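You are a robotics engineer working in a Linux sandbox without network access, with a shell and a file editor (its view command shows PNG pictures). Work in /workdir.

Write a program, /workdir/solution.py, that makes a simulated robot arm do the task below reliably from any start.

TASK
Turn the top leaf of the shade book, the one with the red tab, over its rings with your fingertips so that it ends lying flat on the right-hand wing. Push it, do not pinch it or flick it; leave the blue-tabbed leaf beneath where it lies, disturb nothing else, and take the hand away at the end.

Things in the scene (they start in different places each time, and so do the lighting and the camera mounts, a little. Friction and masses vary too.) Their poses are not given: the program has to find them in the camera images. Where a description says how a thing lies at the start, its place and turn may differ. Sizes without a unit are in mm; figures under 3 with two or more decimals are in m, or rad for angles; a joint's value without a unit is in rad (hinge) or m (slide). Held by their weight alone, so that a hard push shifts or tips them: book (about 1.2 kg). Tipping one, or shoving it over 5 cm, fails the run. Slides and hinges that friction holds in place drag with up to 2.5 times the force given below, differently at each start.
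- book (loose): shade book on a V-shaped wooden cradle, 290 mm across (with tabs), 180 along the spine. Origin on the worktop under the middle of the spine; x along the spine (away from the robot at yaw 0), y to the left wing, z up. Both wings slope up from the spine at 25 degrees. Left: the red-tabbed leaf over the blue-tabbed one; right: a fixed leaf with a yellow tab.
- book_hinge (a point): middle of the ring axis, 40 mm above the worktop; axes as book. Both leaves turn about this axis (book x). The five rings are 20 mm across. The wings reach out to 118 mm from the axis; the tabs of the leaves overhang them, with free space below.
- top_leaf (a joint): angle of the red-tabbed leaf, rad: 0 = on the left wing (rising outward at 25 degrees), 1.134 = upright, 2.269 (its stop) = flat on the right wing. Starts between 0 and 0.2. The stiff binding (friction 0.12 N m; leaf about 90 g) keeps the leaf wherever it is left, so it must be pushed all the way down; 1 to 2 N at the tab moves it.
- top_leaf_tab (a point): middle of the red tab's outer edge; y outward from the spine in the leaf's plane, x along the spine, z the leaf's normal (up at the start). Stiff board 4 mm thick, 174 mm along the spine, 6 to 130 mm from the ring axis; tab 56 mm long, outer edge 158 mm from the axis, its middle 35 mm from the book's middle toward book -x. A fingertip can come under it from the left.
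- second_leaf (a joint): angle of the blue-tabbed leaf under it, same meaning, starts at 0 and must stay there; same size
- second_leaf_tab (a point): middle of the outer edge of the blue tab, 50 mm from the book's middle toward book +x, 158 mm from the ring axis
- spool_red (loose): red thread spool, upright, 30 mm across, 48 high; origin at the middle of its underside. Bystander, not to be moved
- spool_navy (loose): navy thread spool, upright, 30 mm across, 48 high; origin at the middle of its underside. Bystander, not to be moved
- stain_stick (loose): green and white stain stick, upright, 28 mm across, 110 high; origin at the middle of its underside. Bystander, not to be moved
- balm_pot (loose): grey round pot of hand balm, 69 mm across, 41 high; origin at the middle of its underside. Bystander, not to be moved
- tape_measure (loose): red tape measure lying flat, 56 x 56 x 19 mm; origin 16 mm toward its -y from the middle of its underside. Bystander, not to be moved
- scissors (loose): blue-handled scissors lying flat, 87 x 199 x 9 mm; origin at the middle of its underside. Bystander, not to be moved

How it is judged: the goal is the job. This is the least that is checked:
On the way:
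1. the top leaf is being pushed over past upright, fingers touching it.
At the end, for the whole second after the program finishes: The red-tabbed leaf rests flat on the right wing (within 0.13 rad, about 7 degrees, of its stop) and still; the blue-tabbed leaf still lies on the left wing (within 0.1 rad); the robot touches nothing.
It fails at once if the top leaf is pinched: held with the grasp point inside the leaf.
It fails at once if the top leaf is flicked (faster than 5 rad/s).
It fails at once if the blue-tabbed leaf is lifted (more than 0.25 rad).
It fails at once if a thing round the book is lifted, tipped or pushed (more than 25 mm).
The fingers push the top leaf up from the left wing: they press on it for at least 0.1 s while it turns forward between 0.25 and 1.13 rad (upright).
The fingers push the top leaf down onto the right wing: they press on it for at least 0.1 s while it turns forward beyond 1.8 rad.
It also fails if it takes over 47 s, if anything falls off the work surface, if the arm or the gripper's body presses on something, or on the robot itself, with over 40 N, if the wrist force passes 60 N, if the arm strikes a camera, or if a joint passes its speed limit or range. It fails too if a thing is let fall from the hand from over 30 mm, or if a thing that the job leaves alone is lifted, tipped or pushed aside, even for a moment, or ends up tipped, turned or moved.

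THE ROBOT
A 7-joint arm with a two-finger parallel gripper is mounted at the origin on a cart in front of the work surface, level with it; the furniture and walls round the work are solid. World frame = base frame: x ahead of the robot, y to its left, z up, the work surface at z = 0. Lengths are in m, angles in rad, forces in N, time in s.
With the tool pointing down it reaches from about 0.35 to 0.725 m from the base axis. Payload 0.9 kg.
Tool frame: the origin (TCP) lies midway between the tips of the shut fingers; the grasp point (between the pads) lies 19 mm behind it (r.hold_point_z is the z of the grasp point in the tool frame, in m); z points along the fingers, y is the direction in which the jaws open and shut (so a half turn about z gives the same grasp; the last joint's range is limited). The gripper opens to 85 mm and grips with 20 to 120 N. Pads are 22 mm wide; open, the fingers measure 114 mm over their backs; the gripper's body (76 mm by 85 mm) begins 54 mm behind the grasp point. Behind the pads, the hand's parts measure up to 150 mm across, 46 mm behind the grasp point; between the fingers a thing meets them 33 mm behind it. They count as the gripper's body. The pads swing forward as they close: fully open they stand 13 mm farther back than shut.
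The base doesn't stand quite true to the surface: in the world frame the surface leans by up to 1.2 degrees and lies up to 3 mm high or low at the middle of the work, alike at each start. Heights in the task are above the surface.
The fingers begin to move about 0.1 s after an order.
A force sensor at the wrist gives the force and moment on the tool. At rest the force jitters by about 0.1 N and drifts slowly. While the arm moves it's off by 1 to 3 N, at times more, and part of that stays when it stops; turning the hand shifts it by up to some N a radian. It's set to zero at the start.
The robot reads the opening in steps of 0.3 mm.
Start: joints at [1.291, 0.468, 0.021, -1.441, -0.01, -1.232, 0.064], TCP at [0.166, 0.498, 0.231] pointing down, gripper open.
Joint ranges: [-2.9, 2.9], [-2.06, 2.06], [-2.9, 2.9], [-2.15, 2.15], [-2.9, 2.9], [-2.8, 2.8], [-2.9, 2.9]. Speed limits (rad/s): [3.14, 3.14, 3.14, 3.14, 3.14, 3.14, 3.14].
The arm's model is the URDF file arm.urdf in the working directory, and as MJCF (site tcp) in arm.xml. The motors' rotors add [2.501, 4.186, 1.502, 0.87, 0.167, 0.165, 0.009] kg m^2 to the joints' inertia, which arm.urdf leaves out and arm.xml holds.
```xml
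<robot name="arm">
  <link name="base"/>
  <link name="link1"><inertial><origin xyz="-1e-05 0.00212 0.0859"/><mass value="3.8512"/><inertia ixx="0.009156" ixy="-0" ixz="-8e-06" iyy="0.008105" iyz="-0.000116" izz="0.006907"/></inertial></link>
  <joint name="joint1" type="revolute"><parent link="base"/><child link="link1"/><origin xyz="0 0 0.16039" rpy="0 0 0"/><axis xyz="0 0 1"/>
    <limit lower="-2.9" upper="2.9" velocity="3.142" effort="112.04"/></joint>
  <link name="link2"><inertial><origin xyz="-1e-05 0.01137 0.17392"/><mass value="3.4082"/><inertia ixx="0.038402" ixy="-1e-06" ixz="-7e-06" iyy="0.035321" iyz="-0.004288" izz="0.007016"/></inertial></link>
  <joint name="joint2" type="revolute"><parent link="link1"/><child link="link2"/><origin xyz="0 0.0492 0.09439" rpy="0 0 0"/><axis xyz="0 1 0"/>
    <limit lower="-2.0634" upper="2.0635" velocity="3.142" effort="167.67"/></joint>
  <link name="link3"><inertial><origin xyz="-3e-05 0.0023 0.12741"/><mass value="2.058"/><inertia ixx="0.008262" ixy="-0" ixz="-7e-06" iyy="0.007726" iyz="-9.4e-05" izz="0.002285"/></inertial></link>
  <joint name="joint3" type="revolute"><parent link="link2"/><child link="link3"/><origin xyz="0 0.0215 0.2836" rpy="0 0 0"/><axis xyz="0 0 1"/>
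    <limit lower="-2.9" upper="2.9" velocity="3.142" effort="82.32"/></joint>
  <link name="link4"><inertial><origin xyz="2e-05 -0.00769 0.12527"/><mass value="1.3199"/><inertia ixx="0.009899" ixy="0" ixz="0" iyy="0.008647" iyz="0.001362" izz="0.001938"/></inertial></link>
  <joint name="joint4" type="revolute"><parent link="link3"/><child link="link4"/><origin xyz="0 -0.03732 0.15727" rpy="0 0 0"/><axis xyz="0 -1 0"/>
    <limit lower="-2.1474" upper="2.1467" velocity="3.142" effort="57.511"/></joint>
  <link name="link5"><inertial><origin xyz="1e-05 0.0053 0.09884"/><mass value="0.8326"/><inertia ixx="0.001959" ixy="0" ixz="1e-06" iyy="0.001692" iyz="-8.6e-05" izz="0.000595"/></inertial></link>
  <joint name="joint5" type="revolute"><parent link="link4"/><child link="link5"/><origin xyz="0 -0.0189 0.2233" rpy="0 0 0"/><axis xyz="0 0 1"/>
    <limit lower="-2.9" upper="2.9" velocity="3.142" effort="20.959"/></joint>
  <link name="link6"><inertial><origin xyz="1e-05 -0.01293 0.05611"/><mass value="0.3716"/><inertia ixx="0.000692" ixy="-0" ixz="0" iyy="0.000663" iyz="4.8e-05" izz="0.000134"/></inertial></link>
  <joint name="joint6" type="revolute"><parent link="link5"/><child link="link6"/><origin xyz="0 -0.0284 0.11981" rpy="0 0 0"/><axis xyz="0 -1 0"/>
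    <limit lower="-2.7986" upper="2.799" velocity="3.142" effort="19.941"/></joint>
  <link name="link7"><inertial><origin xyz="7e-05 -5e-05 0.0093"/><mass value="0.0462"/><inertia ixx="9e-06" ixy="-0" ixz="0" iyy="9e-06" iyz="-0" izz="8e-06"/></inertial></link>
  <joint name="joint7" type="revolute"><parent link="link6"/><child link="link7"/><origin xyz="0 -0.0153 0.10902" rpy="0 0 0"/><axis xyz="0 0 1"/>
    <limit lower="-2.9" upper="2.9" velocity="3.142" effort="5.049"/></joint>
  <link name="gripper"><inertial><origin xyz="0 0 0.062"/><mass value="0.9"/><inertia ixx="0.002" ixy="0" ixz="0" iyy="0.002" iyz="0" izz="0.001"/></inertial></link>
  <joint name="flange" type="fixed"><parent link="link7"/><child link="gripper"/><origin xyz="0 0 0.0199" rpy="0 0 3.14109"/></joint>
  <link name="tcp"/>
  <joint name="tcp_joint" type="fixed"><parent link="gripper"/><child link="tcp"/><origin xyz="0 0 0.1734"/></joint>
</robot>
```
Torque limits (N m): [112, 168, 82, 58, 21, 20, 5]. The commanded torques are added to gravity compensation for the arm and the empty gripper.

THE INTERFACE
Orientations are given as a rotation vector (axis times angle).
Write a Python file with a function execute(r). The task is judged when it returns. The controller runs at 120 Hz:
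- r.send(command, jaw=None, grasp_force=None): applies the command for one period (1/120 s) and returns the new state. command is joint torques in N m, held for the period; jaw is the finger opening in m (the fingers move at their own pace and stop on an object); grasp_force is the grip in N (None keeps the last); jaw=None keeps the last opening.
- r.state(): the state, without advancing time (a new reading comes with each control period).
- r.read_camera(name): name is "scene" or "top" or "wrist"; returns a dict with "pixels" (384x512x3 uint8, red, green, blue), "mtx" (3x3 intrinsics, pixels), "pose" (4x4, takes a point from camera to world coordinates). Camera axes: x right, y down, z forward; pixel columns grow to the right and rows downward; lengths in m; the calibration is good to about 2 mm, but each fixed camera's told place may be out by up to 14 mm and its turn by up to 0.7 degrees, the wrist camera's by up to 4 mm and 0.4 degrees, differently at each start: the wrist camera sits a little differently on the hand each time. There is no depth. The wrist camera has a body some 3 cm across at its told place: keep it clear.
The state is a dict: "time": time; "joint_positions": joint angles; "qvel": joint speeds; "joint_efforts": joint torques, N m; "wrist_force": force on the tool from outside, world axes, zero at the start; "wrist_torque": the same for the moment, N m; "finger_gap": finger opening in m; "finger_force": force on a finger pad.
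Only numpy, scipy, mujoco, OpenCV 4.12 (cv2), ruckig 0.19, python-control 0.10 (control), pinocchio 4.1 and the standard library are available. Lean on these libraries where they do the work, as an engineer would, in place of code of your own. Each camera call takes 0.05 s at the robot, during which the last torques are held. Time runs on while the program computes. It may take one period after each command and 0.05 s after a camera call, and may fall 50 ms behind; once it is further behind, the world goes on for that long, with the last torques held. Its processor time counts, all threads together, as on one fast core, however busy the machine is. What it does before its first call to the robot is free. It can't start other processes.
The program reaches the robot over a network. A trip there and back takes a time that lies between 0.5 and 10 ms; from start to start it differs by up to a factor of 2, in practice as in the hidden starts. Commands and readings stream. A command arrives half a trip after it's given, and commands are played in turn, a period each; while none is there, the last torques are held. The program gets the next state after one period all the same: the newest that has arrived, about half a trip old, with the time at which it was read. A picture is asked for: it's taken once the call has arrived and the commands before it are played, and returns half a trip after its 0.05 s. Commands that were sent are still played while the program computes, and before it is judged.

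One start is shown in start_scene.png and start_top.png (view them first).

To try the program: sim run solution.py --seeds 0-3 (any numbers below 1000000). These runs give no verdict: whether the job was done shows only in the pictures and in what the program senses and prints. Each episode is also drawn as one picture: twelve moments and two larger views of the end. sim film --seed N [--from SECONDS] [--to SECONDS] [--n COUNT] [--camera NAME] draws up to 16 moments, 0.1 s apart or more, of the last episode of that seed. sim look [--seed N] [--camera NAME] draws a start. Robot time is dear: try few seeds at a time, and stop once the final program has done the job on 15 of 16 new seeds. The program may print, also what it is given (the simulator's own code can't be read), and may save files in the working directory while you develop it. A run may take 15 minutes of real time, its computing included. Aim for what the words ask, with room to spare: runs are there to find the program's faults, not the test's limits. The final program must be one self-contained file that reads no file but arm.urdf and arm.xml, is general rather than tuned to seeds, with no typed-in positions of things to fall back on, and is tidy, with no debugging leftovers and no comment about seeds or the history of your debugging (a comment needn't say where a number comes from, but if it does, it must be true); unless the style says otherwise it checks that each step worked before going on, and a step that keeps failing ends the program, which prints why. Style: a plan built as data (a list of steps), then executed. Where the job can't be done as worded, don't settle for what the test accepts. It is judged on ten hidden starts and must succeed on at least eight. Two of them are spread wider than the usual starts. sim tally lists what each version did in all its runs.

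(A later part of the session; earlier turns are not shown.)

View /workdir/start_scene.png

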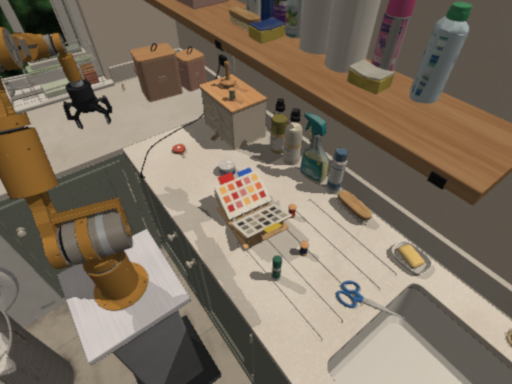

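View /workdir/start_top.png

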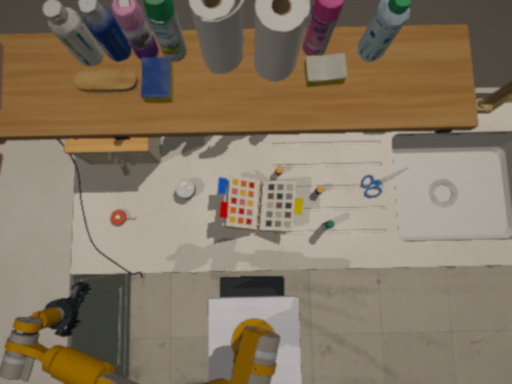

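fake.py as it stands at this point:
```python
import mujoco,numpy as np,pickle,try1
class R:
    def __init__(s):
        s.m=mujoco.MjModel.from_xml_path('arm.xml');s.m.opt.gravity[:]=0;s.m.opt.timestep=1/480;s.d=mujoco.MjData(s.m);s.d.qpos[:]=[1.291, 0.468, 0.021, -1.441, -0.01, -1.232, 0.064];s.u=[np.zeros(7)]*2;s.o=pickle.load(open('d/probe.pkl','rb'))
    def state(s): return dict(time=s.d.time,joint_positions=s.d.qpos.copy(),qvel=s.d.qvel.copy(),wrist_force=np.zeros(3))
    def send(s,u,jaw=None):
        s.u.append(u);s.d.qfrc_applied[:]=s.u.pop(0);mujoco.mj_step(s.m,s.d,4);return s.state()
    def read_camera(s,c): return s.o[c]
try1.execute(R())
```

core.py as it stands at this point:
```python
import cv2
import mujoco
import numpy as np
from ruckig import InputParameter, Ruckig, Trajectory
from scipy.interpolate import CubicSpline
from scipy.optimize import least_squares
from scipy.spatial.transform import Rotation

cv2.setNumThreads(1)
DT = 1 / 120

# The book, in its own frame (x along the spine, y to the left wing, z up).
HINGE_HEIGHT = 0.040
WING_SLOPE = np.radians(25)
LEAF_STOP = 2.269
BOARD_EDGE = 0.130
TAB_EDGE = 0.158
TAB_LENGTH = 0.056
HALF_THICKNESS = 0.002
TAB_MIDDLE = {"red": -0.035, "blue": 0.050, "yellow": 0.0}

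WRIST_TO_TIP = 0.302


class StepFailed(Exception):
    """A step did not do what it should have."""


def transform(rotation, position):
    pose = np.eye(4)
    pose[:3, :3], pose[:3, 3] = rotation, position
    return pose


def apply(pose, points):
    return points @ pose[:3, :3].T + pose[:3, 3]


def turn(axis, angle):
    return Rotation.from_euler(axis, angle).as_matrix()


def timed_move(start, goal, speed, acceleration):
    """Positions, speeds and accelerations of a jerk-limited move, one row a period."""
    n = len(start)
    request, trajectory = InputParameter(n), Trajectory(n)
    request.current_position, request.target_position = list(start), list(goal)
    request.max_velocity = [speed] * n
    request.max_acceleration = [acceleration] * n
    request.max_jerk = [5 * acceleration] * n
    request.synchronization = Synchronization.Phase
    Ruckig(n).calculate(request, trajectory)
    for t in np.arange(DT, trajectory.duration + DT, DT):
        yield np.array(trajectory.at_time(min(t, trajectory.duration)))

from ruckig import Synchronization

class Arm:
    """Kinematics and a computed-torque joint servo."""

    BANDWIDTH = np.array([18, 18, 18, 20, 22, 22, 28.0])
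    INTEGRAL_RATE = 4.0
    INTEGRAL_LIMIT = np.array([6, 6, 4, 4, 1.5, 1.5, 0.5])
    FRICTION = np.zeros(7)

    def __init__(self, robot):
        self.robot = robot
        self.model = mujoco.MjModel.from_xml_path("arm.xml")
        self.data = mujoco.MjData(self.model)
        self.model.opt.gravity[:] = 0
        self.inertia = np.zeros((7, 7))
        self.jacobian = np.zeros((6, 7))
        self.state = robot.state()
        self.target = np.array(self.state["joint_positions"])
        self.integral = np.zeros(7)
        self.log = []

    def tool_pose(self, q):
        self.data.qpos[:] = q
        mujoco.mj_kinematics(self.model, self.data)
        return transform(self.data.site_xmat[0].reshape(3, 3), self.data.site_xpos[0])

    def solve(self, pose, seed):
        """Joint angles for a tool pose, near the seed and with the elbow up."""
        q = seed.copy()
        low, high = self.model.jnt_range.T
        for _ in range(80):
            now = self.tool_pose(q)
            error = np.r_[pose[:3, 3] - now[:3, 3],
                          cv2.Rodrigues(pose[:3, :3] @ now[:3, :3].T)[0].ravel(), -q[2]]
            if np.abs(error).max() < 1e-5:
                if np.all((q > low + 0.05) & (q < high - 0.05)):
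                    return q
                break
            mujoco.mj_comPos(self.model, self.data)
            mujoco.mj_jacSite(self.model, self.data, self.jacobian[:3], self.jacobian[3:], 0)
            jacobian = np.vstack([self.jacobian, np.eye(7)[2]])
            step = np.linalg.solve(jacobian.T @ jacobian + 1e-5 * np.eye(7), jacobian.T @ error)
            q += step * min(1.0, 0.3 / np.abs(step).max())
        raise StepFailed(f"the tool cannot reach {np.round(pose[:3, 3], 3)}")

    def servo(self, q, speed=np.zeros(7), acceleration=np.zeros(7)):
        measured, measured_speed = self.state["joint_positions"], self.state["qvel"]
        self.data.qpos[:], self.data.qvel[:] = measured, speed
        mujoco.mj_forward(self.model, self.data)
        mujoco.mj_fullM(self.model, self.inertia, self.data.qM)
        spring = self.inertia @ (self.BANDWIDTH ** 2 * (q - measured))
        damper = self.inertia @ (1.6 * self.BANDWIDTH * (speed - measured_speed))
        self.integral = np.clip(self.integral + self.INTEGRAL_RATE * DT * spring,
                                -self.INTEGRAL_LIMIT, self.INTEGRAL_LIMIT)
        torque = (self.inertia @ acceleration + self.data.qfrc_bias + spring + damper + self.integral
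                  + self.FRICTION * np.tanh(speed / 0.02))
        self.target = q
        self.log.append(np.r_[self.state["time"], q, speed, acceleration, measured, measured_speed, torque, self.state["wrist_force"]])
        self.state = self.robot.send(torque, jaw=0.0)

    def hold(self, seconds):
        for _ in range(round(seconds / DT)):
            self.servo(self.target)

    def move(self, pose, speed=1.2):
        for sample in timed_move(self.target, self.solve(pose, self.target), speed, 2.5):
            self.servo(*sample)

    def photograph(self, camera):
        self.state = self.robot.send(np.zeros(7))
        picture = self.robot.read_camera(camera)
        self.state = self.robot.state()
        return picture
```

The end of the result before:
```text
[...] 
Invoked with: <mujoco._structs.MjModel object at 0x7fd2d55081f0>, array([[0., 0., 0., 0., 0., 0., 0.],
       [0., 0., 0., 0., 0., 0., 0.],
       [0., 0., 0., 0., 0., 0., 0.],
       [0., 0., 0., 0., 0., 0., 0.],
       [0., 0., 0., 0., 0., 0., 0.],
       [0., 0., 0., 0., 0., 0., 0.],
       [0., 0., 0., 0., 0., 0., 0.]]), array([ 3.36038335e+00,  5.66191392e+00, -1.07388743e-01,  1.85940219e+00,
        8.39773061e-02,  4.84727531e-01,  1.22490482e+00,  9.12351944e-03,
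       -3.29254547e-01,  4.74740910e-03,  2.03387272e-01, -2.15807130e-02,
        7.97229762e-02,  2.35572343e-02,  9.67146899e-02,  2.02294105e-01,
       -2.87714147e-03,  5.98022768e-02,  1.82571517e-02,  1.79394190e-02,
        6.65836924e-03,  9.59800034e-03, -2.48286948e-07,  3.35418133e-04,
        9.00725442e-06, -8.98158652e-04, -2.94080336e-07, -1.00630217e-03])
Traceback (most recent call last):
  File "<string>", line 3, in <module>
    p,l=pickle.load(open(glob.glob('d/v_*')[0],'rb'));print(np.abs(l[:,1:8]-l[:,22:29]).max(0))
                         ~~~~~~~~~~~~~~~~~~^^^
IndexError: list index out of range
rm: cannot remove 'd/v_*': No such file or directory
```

```bash
cd /workdir; sed -i 's/mujoco.mj_fullM(self.model, self.inertia, self.data.qM)/mujoco.mj_fullM(self.model, self.data, self.inertia)/' core.py; cat core.py t1.py > try1.py; python fake.py; python -c "
import pickle,glob,numpy as np
p,l=pickle.load(open(glob.glob('d/v_*')[0],'rb'));print(np.abs(l[:,1:8]-l[:,22:29]).max(0))" && rm d/v_* && sim run try1.py --seeds 0-1
```

```text
[0.43154815 0.08266202 0.11      ] [ 0.42533084 -0.17209926  0.11      ]
[ 0.41566925 -0.04497708  0.22653833]
[-0.03  0.33 -0.   -1.68 -0.   -1.26 -0.03] 2.2333333333333667
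[ 0.44852747 -0.00369709  0.262358  ]
[ 0.06  0.3   0.   -1.61  0.   -1.26  1.63] 4.716666666666559
[0.459367   0.18882004 0.14656091]
[ 0.77  0.82  0.   -1.43 -0.57 -1.5   2.59] 6.616666666666451
[8.05153805e-04 4.39943157e-04 1.83364184e-05 1.39689468e-04
 3.45849632e-04 1.57770440e-04 4.18369729e-04]
seed 0: ran (8.47 s)
  peaks (forces smoothed over 0.04 s; joint_speed as a share of its limit): {'wrist_N': 1.35, 'joint_speed': 0.38}
  printed:
    [0.43124674 0.08249448 0.11      ] [ 0.42533084 -0.17209926  0.11      ]
    [ 0.414599   -0.04501864  0.22565367]
    [-0.03  0.33 -0.   -1.68 -0.   -1.25 -0.03] 2.55
    [ 0.44840411 -0.00288696  0.26137691]
    [ 0.06  0.3   0.   -1.61  0.   -1.25  1.63] 5.1583
    [0.45917145 0.18846851 0.1453261 ]
    [ 0.77  0.82  0.   -1.43 -0.57 -1.5   2.59] 7.175
seed 1: ran (8.02 s)
  peaks (forces smoothed over 0.04 s; joint_speed as a share of its limit): {'wrist_N': 1.39, 'joint_speed': 0.38}
  printed:
    [0.48224137 0.24263064 0.11      ] [ 0.5616444  -0.00521825  0.11      ]
    [0.48079862 0.11848869 0.21539699]
    [ 0.32  0.36  0.   -1.67 -0.04 -1.01  0.34] 2.2417
    [0.5084512  0.16061088 0.258373  ]
    [ 0.4   0.36  0.   -1.56 -0.09 -1.05  2.01] 4.8583
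    [0.50286782 0.34858292 0.14411477]
    [ 0.93  1.1   0.   -0.85 -0.62 -1.75  2.68] 6.7167
seed 0 drawn, picture: /workdir/pics/film_3_0.png
seed 1 drawn, picture: /workdir/pics/film_3_1.png
2 run
```

```bash
cd /workdir; python -c "
import pickle,glob,numpy as np,cv2
np.set_printoptions(precision=4,suppress=True,linewidth=150)
rows=[]
for f in sorted(glob.glob('d/v_*')):
    p,l=pickle.load(open(f,'rb'));e=l[:,1:8]-l[:,22:29];print(np.abs(e).max(0),e[-1])
    rows.append(np.hstack([p[k]['pixels'][:,:,::-1] for k in ['A','C','B','Bs']]))
    import mujoco
    m=mujoco.MjModel.from_xml_path('arm.xml');m.opt.gravity[:]=0;d=mujoco.MjData(m)
    T=[]
    for x in l:
        d.qpos[:]=x[1:8];d.qvel[:]=x[8:15];d.qacc[:]=x[15:22];mujoco.mj_inverse(m,d);T.append(d.qfrc_inverse.copy())
    res=l[:,36:43]-np.array(T)
    for j in range(7):
        v=l[:,29+j];k=np.abs(v)>.03
        if k.sum()>10: print(j,np.linalg.lstsq(np.c_[np.sign(v[k]),v[k],np.ones(k.sum())],res[k,j],rcond=None)[0],k.sum(),np.sign(v[k]).mean())
    print(l[-30:,29:36].std(0),l[-30:,22:29].std(0)*1e3,l[-30:,36:43].std(0),l[-1,36:43])
cv2.imwrite('m.png',np.vstack(rows))
cv2.imwrite('m2.png',cv2.resize(p['B']['pixels'][:,:,::-1],None,fx=3,fy=3,interpolation=cv2.INTER_NEAREST))
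"
```

View /workdir/m.png

View /workdir/m2.png

```text
[0.0051 0.0065 0.0024 0.0062 0.0156 0.0038 0.0437] [-0.0008  0.0005  0.0004  0.      0.0011  0.0004 -0.0096]
0 [ 4.1773  2.4324 -0.1777] 518 0.2548262548262548
1 [7.9631 2.5421 0.6558] 305 -0.036065573770491806
3 [ 2.2806  0.9059 -0.0238] 455 0.26593406593406593
4 [ 0.4992  0.2231 -0.4992] 141 -1.0
5 [ 0.3734  0.5024 -0.3734] 159 -1.0
6 [0.1989 0.1691 0.0041] 470 0.502127659574468
[0.0006 0.0007 0.0007 0.0005 0.0004 0.0005 0.0007] [0.0254 0.0331 0.0203 0.0169 0.0247 0.0202 0.0276] [0.2443 0.1328 0.0585 0.0228 0.0305 0.0155 0.0207] [ 2.7923  6.9294 -2.7922  2.0604 -0.6928 -0.6763  0.0591]
[0.0047 0.0068 0.0024 0.0065 0.0048 0.01   0.0205] [-0.0005  0.0006  0.0002 -0.0007  0.0008  0.0015 -0.0081]
0 [ 4.2351  2.2352 -0.2232] 458 0.31004366812227074
1 [8.2843 3.0054 1.0049] 257 0.05058365758754864
2 [  2.0928 -40.2545  -2.0928] 21 -1.0
3 [2.2658 1.2202 0.0035] 445 0.3887640449438202
4 [ 0.4377  0.4407 -0.4377] 320 -1.0
5 [ 0.7604  0.4112 -0.002 ] 343 -0.2303206997084548
6 [0.0984 0.175  0.0984] 471 1.0
[0.0005 0.0007 0.0006 0.0006 0.0006 0.0006 0.0005] [0.0263 0.0202 0.0215 0.0252 0.0258 0.0208 0.0191] [0.168  0.1253 0.0646 0.1346 0.0343 0.0444 0.0178] [ 3.3754  7.3193  0.0725  1.5719 -0.6963 -0.5097  0.079 ]
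```

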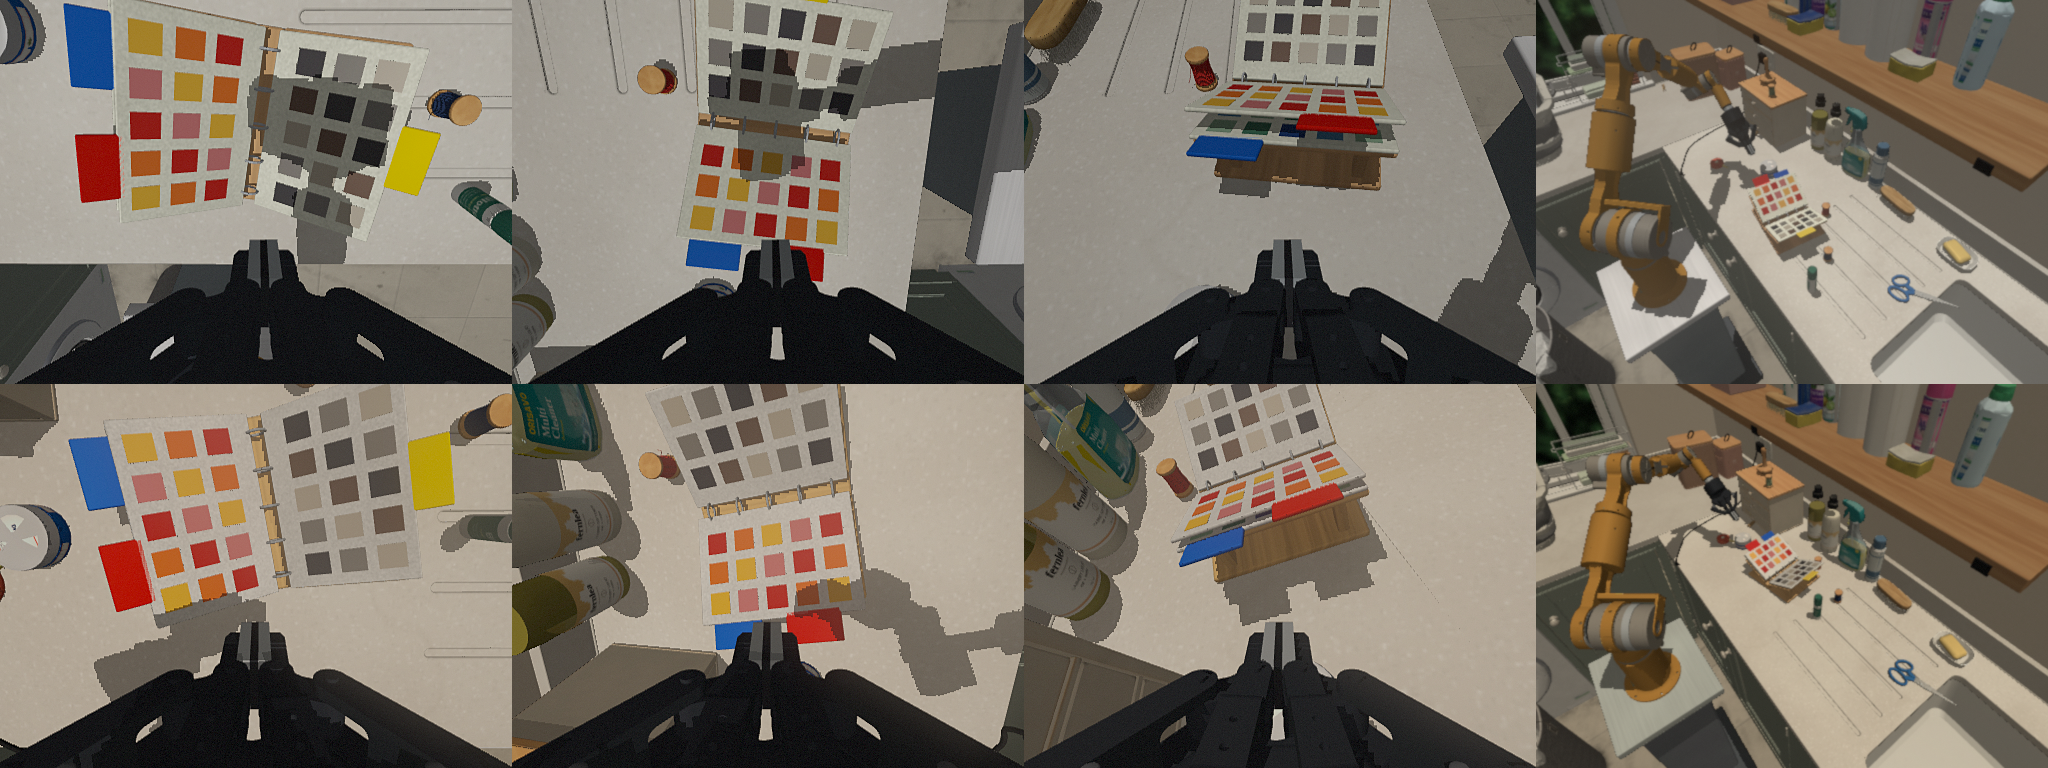

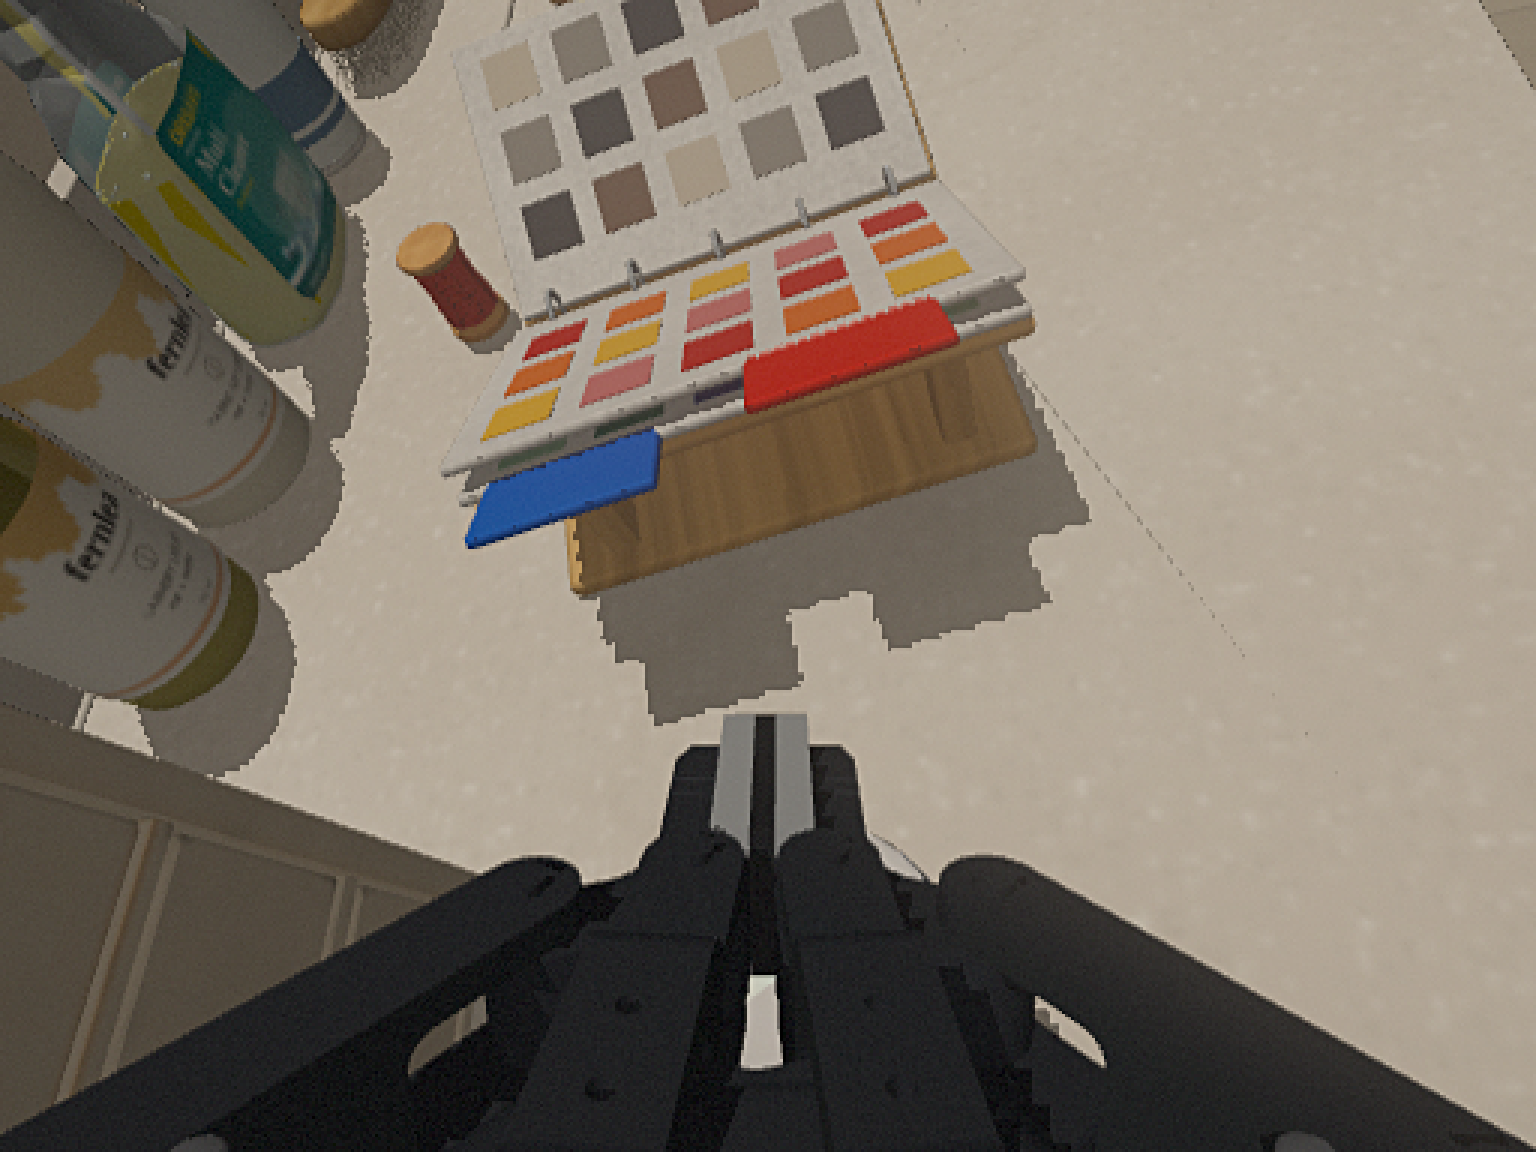

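```bash
cd /workdir; cat > fit0.py <<'E'
from core import *
import pickle,glob,time
np.set_printoptions(precision=4,suppress=True,linewidth=160)
HUE={'red':0,'blue':109,'yellow':26}
def mask(pic,c):
    h,s,v=cv2.split(cv2.cvtColor(pic['pixels'],cv2.COLOR_RGB2HSV))
    return ((np.abs((h.astype(int)-HUE[c]+90)%180-90)<7)&(s>150)&(v>35)).astype(np.uint8)
def proj(K,T,P):
    p=(P-T[:3,3])@T[:3,:3]@K.T;return p[:,:2]/p[:,2:]
def six(p): return transform(Rotation.from_rotvec(p[3:]).as_matrix(),p[:3])
def box(c,ang,off,xm,inner):
    g=np.array([[xm+a*.028,b,off+n*.002] for a in(-1,1) for b in(inner,.158) for n in(-1,1)])
    return g@turn('x',WING_SLOPE+ang).T+[0,0,.04]
def sd(uv,pts):
    h=uv[cv2.convexHull(uv.astype(np.float32),returnPoints=False).ravel()]
    e=np.roll(h,-1,0)-h;n=np.c_[e[:,1],-e[:,0]];n/=np.linalg.norm(n,axis=1)[:,None]
    return (pts@n.T-(h*n).sum(1)).max(1)
for f,x0 in zip(sorted(glob.glob('d/v_*')),[[.445,-.042,-.13,.15],[.545,.125,.2,.08]]):
    pics,_=pickle.load(open(f,'rb'))
    def boxes(p):
        B=six(p[:6]);return {'red':apply(B,box('red',p[6],p[13],-.035,p[17])),'blue':apply(B,box('blue',0,p[14],.05,p[17])),'yellow':apply(B,box('y',LEAF_STOP,p[15],p[16],p[17]))}
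    p0=np.r_[x0[:2],0,0,0,x0[2],x0[3],np.zeros(6),.002,-.002,-.004,0,.13,0,0]
    sig=np.r_[1,1,.01,.02,.02,1,1,[.003]*3,[.005]*3,[.003]*3,.01,.01,.01,.05]
    obs=[]
    for k in 'ACB':
        for c,b in boxes(p0).items():
            m=mask(pics[k],c);uv=proj(pics[k]['mtx'],pics[k]['pose'],b)
            cs=[q[:,0].astype(float) for q in cv2.findContours(m,cv2.RETR_EXTERNAL,cv2.CHAIN_APPROX_NONE)[0] if cv2.contourArea(q)>300]
            if not cs or uv[:,1].min()<0: continue
            q=min(cs,key=lambda q:np.linalg.norm(q.mean(0)-uv.mean(0))-.05*len(q))
            if np.linalg.norm(q.mean(0)-uv.mean(0))<40: obs.append((k,c,q[::2]))
            mm=np.zeros_like(m);cv2.fillPoly(mm,[q.astype(np.int32)],1);print(k,c,np.percentile(cv2.cvtColor(pics[k]['pixels'],cv2.COLOR_RGB2HSV)[mm>0],[5,50,95],axis=0).T.ravel())
    def cam(k,p):
        K=pics[k]['mtx'].copy();K[0,0]*=1+p[18];K[1,1]*=1+p[18];return K,pics[k]['pose']@six(p[7:13])
    def res(p):
        b=boxes(p);return np.r_[np.concatenate([sd(proj(*cam(k,p),b[c]),q)+.5 for k,c,q in obs]),(p-p0)/sig]
    p=p0
    for s in(10,2,.7): p=least_squares(res,p,loss='cauchy',f_scale=s,x_scale=np.minimum(sig,.02)).x
    print(p[:7],p[7:13],p[13:],np.median(np.abs(res(p))))
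    ims=[]
    for k in 'ACB':
        im=cv2.resize(pics[k]['pixels'][:,:,::-1],None,fx=2,fy=2)
        for c,b in boxes(p).items():
            cv2.polylines(im,[cv2.convexHull((proj(*cam(k,p),b)*2+.5).round().astype(np.int32))],True,(0,255,0))
        ims.append(im[:600])
    cv2.imwrite(f'fit_{f[4:9]}.png',np.vstack(ims))
    a=Arm(type('R',(),{'state':lambda s:{'joint_positions':np.zeros(7)}})())
    T=a.tool_pose(_[-1,22:29]);tip=apply(T,np.array([[.011,0,0]]));print('tip',proj(*cam('B',p),tip),proj(pics['B']['mtx'],pics['B']['pose'],tip), (np.linalg.inv(T)@pics['B']['pose'])[:3,3])
E
python fit0.py; ls fit_*
```

```text
A red [  0.   2.   3. 228. 248. 255. 147. 150. 155.]
A yellow [ 27.  27.  27. 255. 255. 255. 190. 196. 199.]
C red [  0.    1.  140.2 196.2 244.  255.  110.2 141.  152.8]
C blue [106. 107. 108. 205. 220. 248. 136. 139. 142.]
B red [  0.   1. 179. 215. 249. 255. 102. 124. 147.]
B blue [106.   108.   109.   209.15 231.   255.    99.15 119.   133.  ]
[ 0.4413 -0.0427  0.0095  0.0366 -0.0149 -0.133   0.09  ] [ 0.0002  0.0003 -0.0078  0.003   0.0026 -0.0027] [-0.0051 -0.0195  0.006  -0.0005  0.1284  0.0101  0.    ] 0.3188662214631819
tip [[258.5725 230.411 ]] [[259.9102 231.6104]] [ 0.0746 -0.0003 -0.1422]
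A red [  1.   2.   4. 228. 248. 255. 177. 181. 183.]
A blue [107. 107. 108. 176. 188. 202. 155. 160. 163.]
A yellow [ 25.  25.  26. 221. 240. 255. 182. 184. 187.]
C red [  1.   2.   4. 168. 211. 228. 107. 186. 191.]
C blue [106.  107.  108.  190.  206.  231.4 155.3 164.  171. ]
B red [  2.    3.    3.  178.3 204.  215.  113.  171.  180. ]
B blue [107.   109.   110.   170.65 185.   206.    98.   151.   156.  ]
[ 0.5511  0.107   0.0073  0.0025 -0.0064  0.1825  0.0314] [ 0.0011  0.0019 -0.0047  0.0062  0.004   0.008 ] [-0.0054 -0.0121  0.0063 -0.0011  0.1289 -0.0025  0.    ] 0.3812652569665147
tip [[256.8356 228.6146]] [[259.924  231.6397]] [ 0.0746 -0.0003 -0.1422]
fit_0.446.png
fit_0.539.png
```

```bash
cd /workdir; python -c "
import cv2,numpy as np
cv2.imwrite('m.png',np.hstack([cv2.imread('fit_0.446.png'),cv2.imread('fit_0.539.png')]))"
```

View /workdir/m.png

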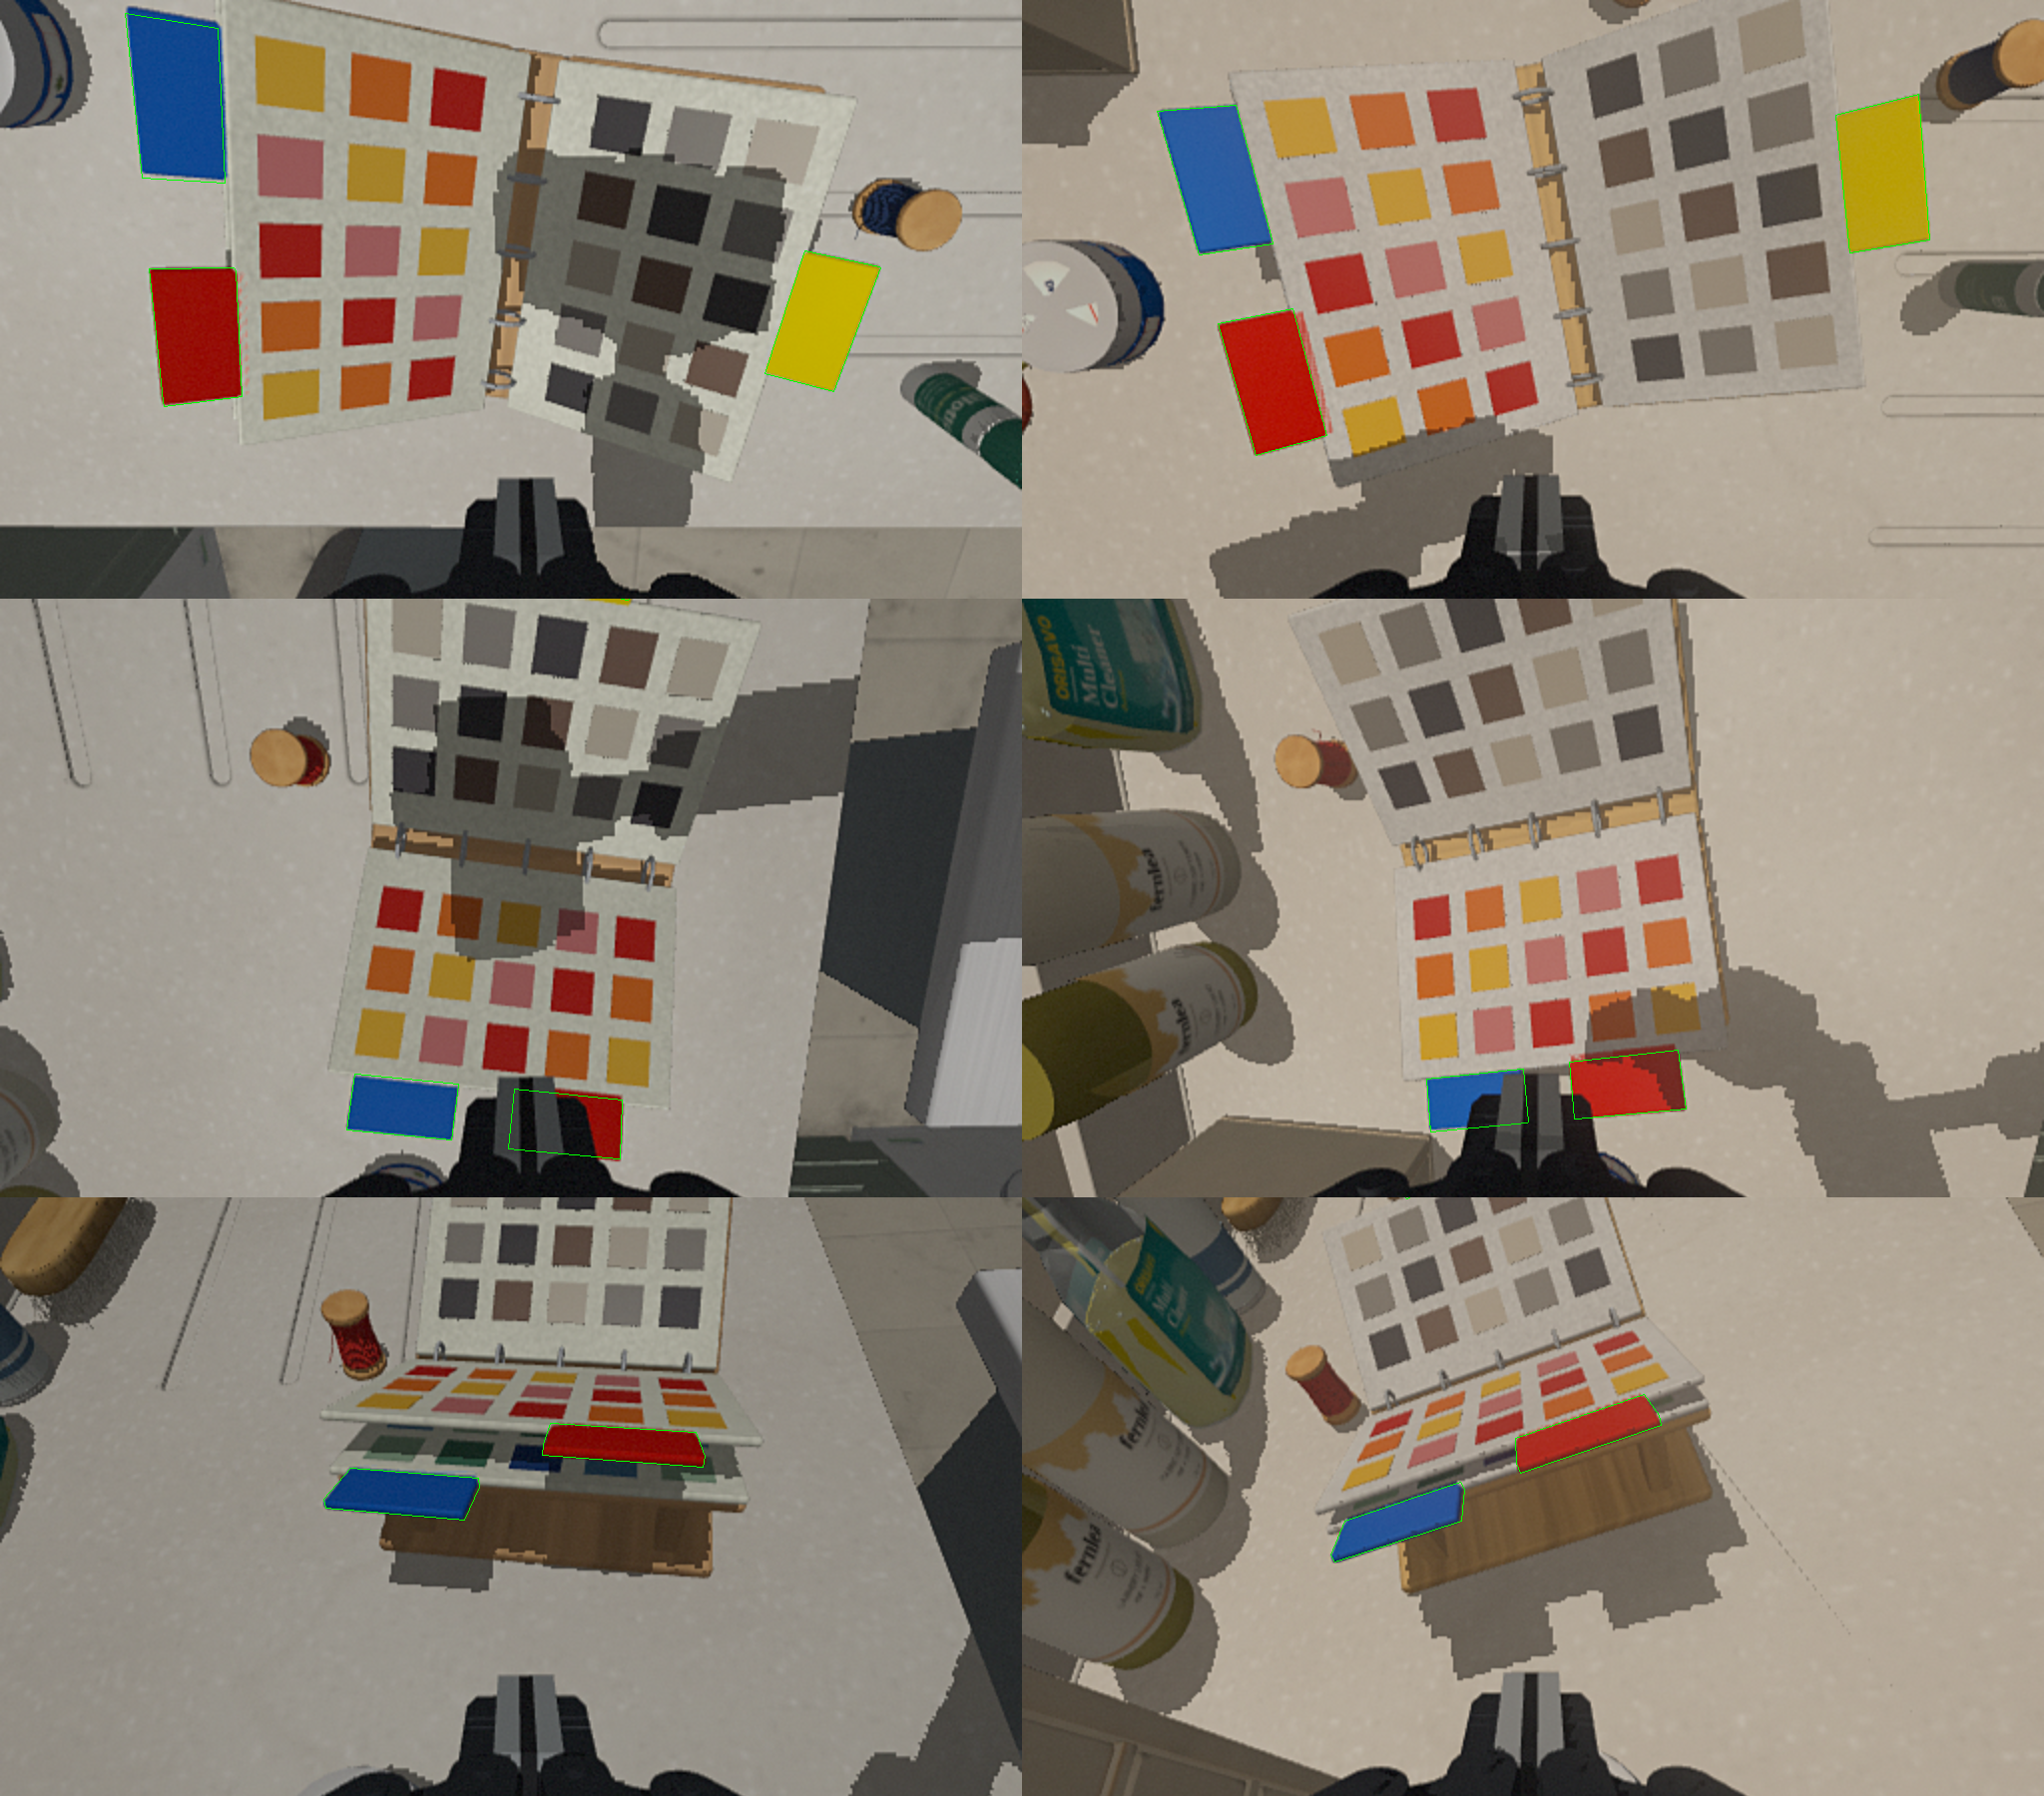

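```bash
cd /workdir; for s in 1 2 3 4 5 6 7 8 9 10 11; do sim look --seed $s --camera wrist >/dev/null; done; python -c "
import cv2,numpy as np
I=[cv2.resize(cv2.imread(f'pics/look_{i}.png')[235:325,100:430],None,fx=2,fy=2,interpolation=0) for i in range(13,25)]
for i in I: i[::20,::4]=(0,255,0)
cv2.imwrite('m.png',np.vstack([np.hstack(I[k:k+3]) for k in range(0,12,3)]))
"
cat > ba.py <<'E'
from core import *
import pickle,glob
np.set_printoptions(precision=4,suppress=True,linewidth=160)
def proj(K,T,P):
    p=(P-T[:3,3])@T[:3,:3]@K.T;return p[:,:2]/p[:,2:]
def six(p): return transform(Rotation.from_rotvec(p[3:]).as_matrix(),p[:3])
for f,x0 in zip(sorted(glob.glob('d/v_*')),[[.4413,-.0427,-.133,.14],[.551,.107,.183,.06]]):
    pics,_=pickle.load(open(f,'rb'))
    print(pics['A']['mtx'].ravel())
    B=transform(turn('z',x0[2]),[*x0[:2],.04])
    G=np.array([[x,y,0] for x in(-.064,-.032,0,.032,.064) for y in(.036,.072,.108)])
    PL=apply(B,G@turn('x',WING_SLOPE+x0[3]).T);PR=apply(B,G@turn('x',WING_SLOPE+LEAF_STOP).T)
    obs=[]
    for k in 'ACB':
        im=pics[k]['pixels'];hsv=cv2.cvtColor(im,cv2.COLOR_RGB2HSV)
        n,l,st,ce=cv2.connectedComponentsWithStats((hsv[...,1]>85).astype(np.uint8),connectivity=4)
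        ce=ce[(st[:,4]>80)&(st[:,4]<1500)]
        uv=proj(pics[k]['mtx'],pics[k]['pose'],PL)
        for it in range(3):
            D=np.linalg.norm(uv[:,None]-ce[None],axis=2);j=D.argmin(1);uv=uv+np.median(ce[j]-uv,0)
        for i in range(15):
            if D[i].min()<7: obs.append((k,i,ce[j[i]]))
    print([sum(o[0]==k for o in obs) for k in 'ACB'])
    for free in ([],range(6),range(7),range(8)):
        def res(p,pr=1):
            c=np.zeros(8);c[list(free)]=p[8:]
            P=apply(six(p[:6]),G*[p[6],p[7],1]);out=[]
            for k,i,u in obs:
                K=pics[k]['mtx'];v=proj(K,pics[k]['pose']@six(c[:6]),P[i:i+1])[0]-K[:2,2]
                out.append(v*(1+c[6]+c[7]*(v@v)/K[0,0]**2)+K[:2,2]-u)
            return np.r_[np.ravel(out),.3*c/[.003,.003,.003,.005,.005,.005,.01,.05]]
        p0=np.r_[B[:3,3],Rotation.from_matrix(B[:3,:3]@turn('x',WING_SLOPE+x0[3])).as_rotvec(),1,1,np.zeros(len(free))]
        s=least_squares(res,p0,loss='soft_l1');print(s.x[:3],Rotation.from_rotvec(s.x[3:6]).as_euler('xyz'),s.x[6:8],s.x[8:],np.median(np.abs(s.fun[:-8])),s.cost)
E
python ba.py
```

View /workdir/m.png

```text
[316.4646   0.     259.4584   0.     316.4646 191.7163   0.       0.       1.    ]
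[15, 15, 15]
[ 0.4404 -0.0375  0.0472] [ 0.5626 -0.0003 -0.1412] [1.0033 0.9467] [] 0.9158362243744875 34.1466973567435
[ 0.4413 -0.0385  0.0482] [ 0.5621 -0.0016 -0.1435] [0.9991 0.9426] [-0.001  -0.0015  0.0015  0.0021  0.0016  0.0033] 0.05677175445551086 0.3798856846530769
[ 0.4413 -0.0385  0.0484] [ 0.5616 -0.0015 -0.1431] [1.001  0.9441] [-0.0011 -0.0014  0.0014  0.0019  0.0017  0.0029 -0.0027] 0.05419873371764794 0.36721790177777236
[ 0.4413 -0.0385  0.0483] [ 0.562  -0.0016 -0.1432] [1.0006 0.9439] [-0.0011 -0.0014  0.0011  0.002   0.0017  0.0029 -0.0014  0.0025] 0.05540748513172389 0.3639889626957933
[316.4646   0.     259.4584   0.     316.4646 191.7163   0.       0.       1.    ]
[15, 15, 15]
[0.5516 0.1138 0.0474] [0.4595 0.0036 0.1861] [0.996  0.9433] [] 0.704505188477242 58.40685047757334
[0.5495 0.1114 0.0461] [0.4588 0.0025 0.1818] [1.0008 0.9451] [ 0.0025 -0.0011  0.0002  0.0008  0.0005  0.0035] 0.03655657195585604 0.22884938006315503
[0.5495 0.1114 0.0461] [0.4587 0.0025 0.1818] [1.001  0.9453] [ 0.0025 -0.0011  0.0002  0.0008  0.0005  0.0035 -0.0003] 0.03670998502170164 0.2287937819564858
[0.5495 0.1114 0.0462] [0.4587 0.0025 0.1818] [1.0011 0.9454] [ 0.0025 -0.0011  0.0003  0.0007  0.0005  0.0035 -0.0006 -0.0011] 0.035871246408504476 0.22817570814731192
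```

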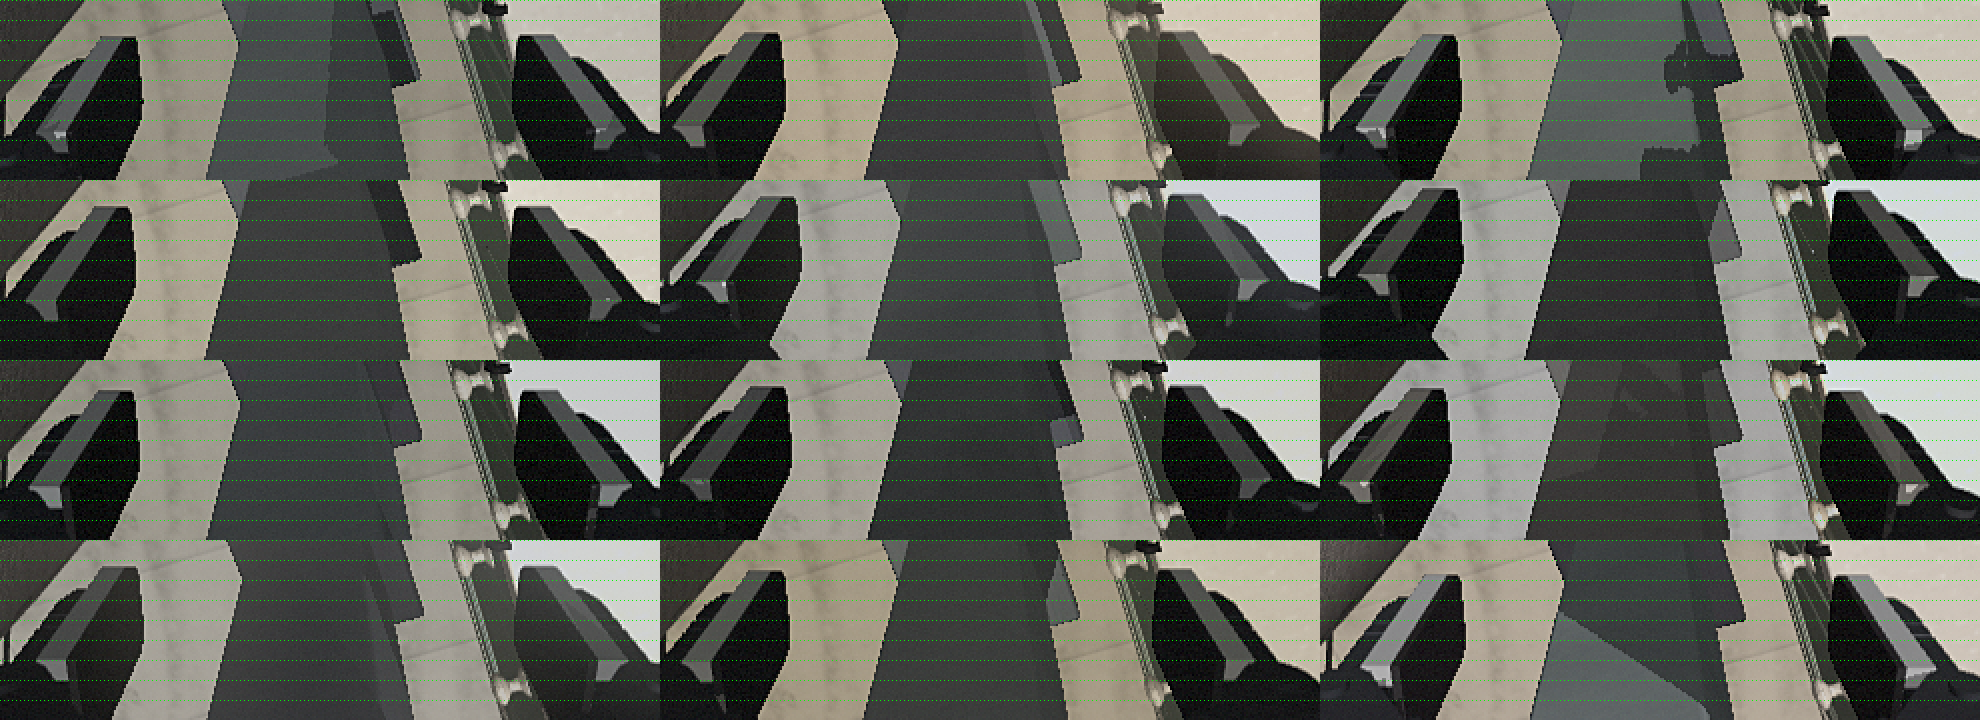

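```bash
cd /workdir; cat > fit1.py <<'E'
exec(open('fit0.py').read().split('for f,x0')[0])
cal=[([0.4413,-0.0385,0.0482],[0.5621,-0.0016,-0.1435],[-0.001,-0.0015,0.0015,0.0021,0.0016,0.0033]),([0.5495,0.1114,0.0461],[0.4588,0.0025,0.1818],[0.0025,-0.0011,0.0002,0.0008,0.0005,0.0035])]
for f,(t,e,mt) in zip(sorted(glob.glob('d/v_*')),cal):
    pics,_=pickle.load(open(f,'rb'))
    for c,ang,xm in (('red',e[0],-.035),('blue',WING_SLOPE,.05),('yellow',np.pi-WING_SLOPE,0)):
        L=transform(Rotation.from_euler('xyz',[ang,e[1],e[2]]).as_matrix(),t)
        bx=lambda p:apply(L,np.array([[a,b,n] for a in p[:2] for b in p[2:4] for n in p[4:]]))
        p0=np.array([xm-.028,xm+.028,.13,.158,-.004,0]) if c!='yellow' else np.array([-.028,.028,.13,.158,0.004,.008]);obs=[]
        for k in 'ACB':
            m=mask(pics[k],c);cam=(pics[k]['mtx'],pics[k]['pose']@six(np.array(mt)));uv=proj(*cam,bx(p0))
            cs=[q[:,0].astype(float) for q in cv2.findContours(m,cv2.RETR_EXTERNAL,cv2.CHAIN_APPROX_NONE)[0] if cv2.contourArea(q)>300]
            if not cs: continue
            q=min(cs,key=lambda q:np.linalg.norm(q.mean(0)-uv.mean(0))-.05*len(q))
            if np.linalg.norm(q.mean(0)-uv.mean(0))<40: obs.append((cam,q))
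        p=p0
        for s in(5,1,.5): 
            r=least_squares(lambda p:np.r_[np.concatenate([sd(proj(*cam,bx(p)),q)+.5 for cam,q in obs]),(p-p0)/.02],p,loss='cauchy',f_scale=s);p=r.x
        print(c,len(obs),p*1e3,np.median(abs(r.fun)))
    # right leaf swatches
    obs=[]
    L=transform(Rotation.from_euler('xyz',[np.pi-WING_SLOPE,e[1],e[2]]).as_matrix(),t)
    G=np.array([[x,y,0] for x in(-.064,-.032,0,.032,.064) for y in(.034,.068,.102)])
    for k in 'ACB':
        g=cv2.cvtColor(pics[k]['pixels'],cv2.COLOR_RGB2GRAY);m=(g<.88*cv2.morphologyEx(g,cv2.MORPH_CLOSE,np.ones((45,45)))).astype(np.uint8)
        n,l,st,ce=cv2.connectedComponentsWithStats(m,connectivity=4);ce=ce[(st[:,4]>200)&(st[:,4]<1500)&(st[:,1]>0)]
        cam=(pics[k]['mtx'],pics[k]['pose']@six(np.array(mt)));uv=proj(*cam,apply(L,G+[0,0,.005]))
        D=np.linalg.norm(uv[:,None]-ce[None],axis=2)
        obs+=[(cam,G[i:i+1],ce[D[i].argmin()]) for i in range(15) if D[i].min()<12]
    r=least_squares(lambda p:np.concatenate([proj(*cam,apply(L@six(p),g))[0]-u for cam,g,u in obs]),np.zeros(6),loss='soft_l1',f_scale=.3);print(len(obs),r.x,np.median(abs(r.fun)))
E
python fit1.py
```

```text
red 3 [-62.2696  -8.3288 121.9279 151.1585  -3.7026   0.1001] 0.2732601889381385
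blue 3 [ 22.1307  77.1948 122.1486 151.4468 -12.4513  -9.5878] 0.27184917833923805
yellow 1 [-25.878   27.7068 129.926  158.3698   4.3728   8.2012] 0.24405994355788607
24 [ 0.0001  0.0075  0.0104 -0.0042 -0.0018  0.0016] 0.12892421928484055
red 3 [-62.5263  -7.5336 122.0014 151.6383  -3.2622  -0.168 ] 0.3016254660691402
blue 3 [ 22.4337  76.56   123.8389 151.5271 -11.3527  -6.9198] 0.31632354081480685
yellow 1 [-27.3384  26.7909 130.8455 159.4687   4.0361   7.9952] 0.23235716234495385
37 [ 0.0001  0.0085  0.0105 -0.0067  0.0008 -0.0001] 0.05009792487744491
```

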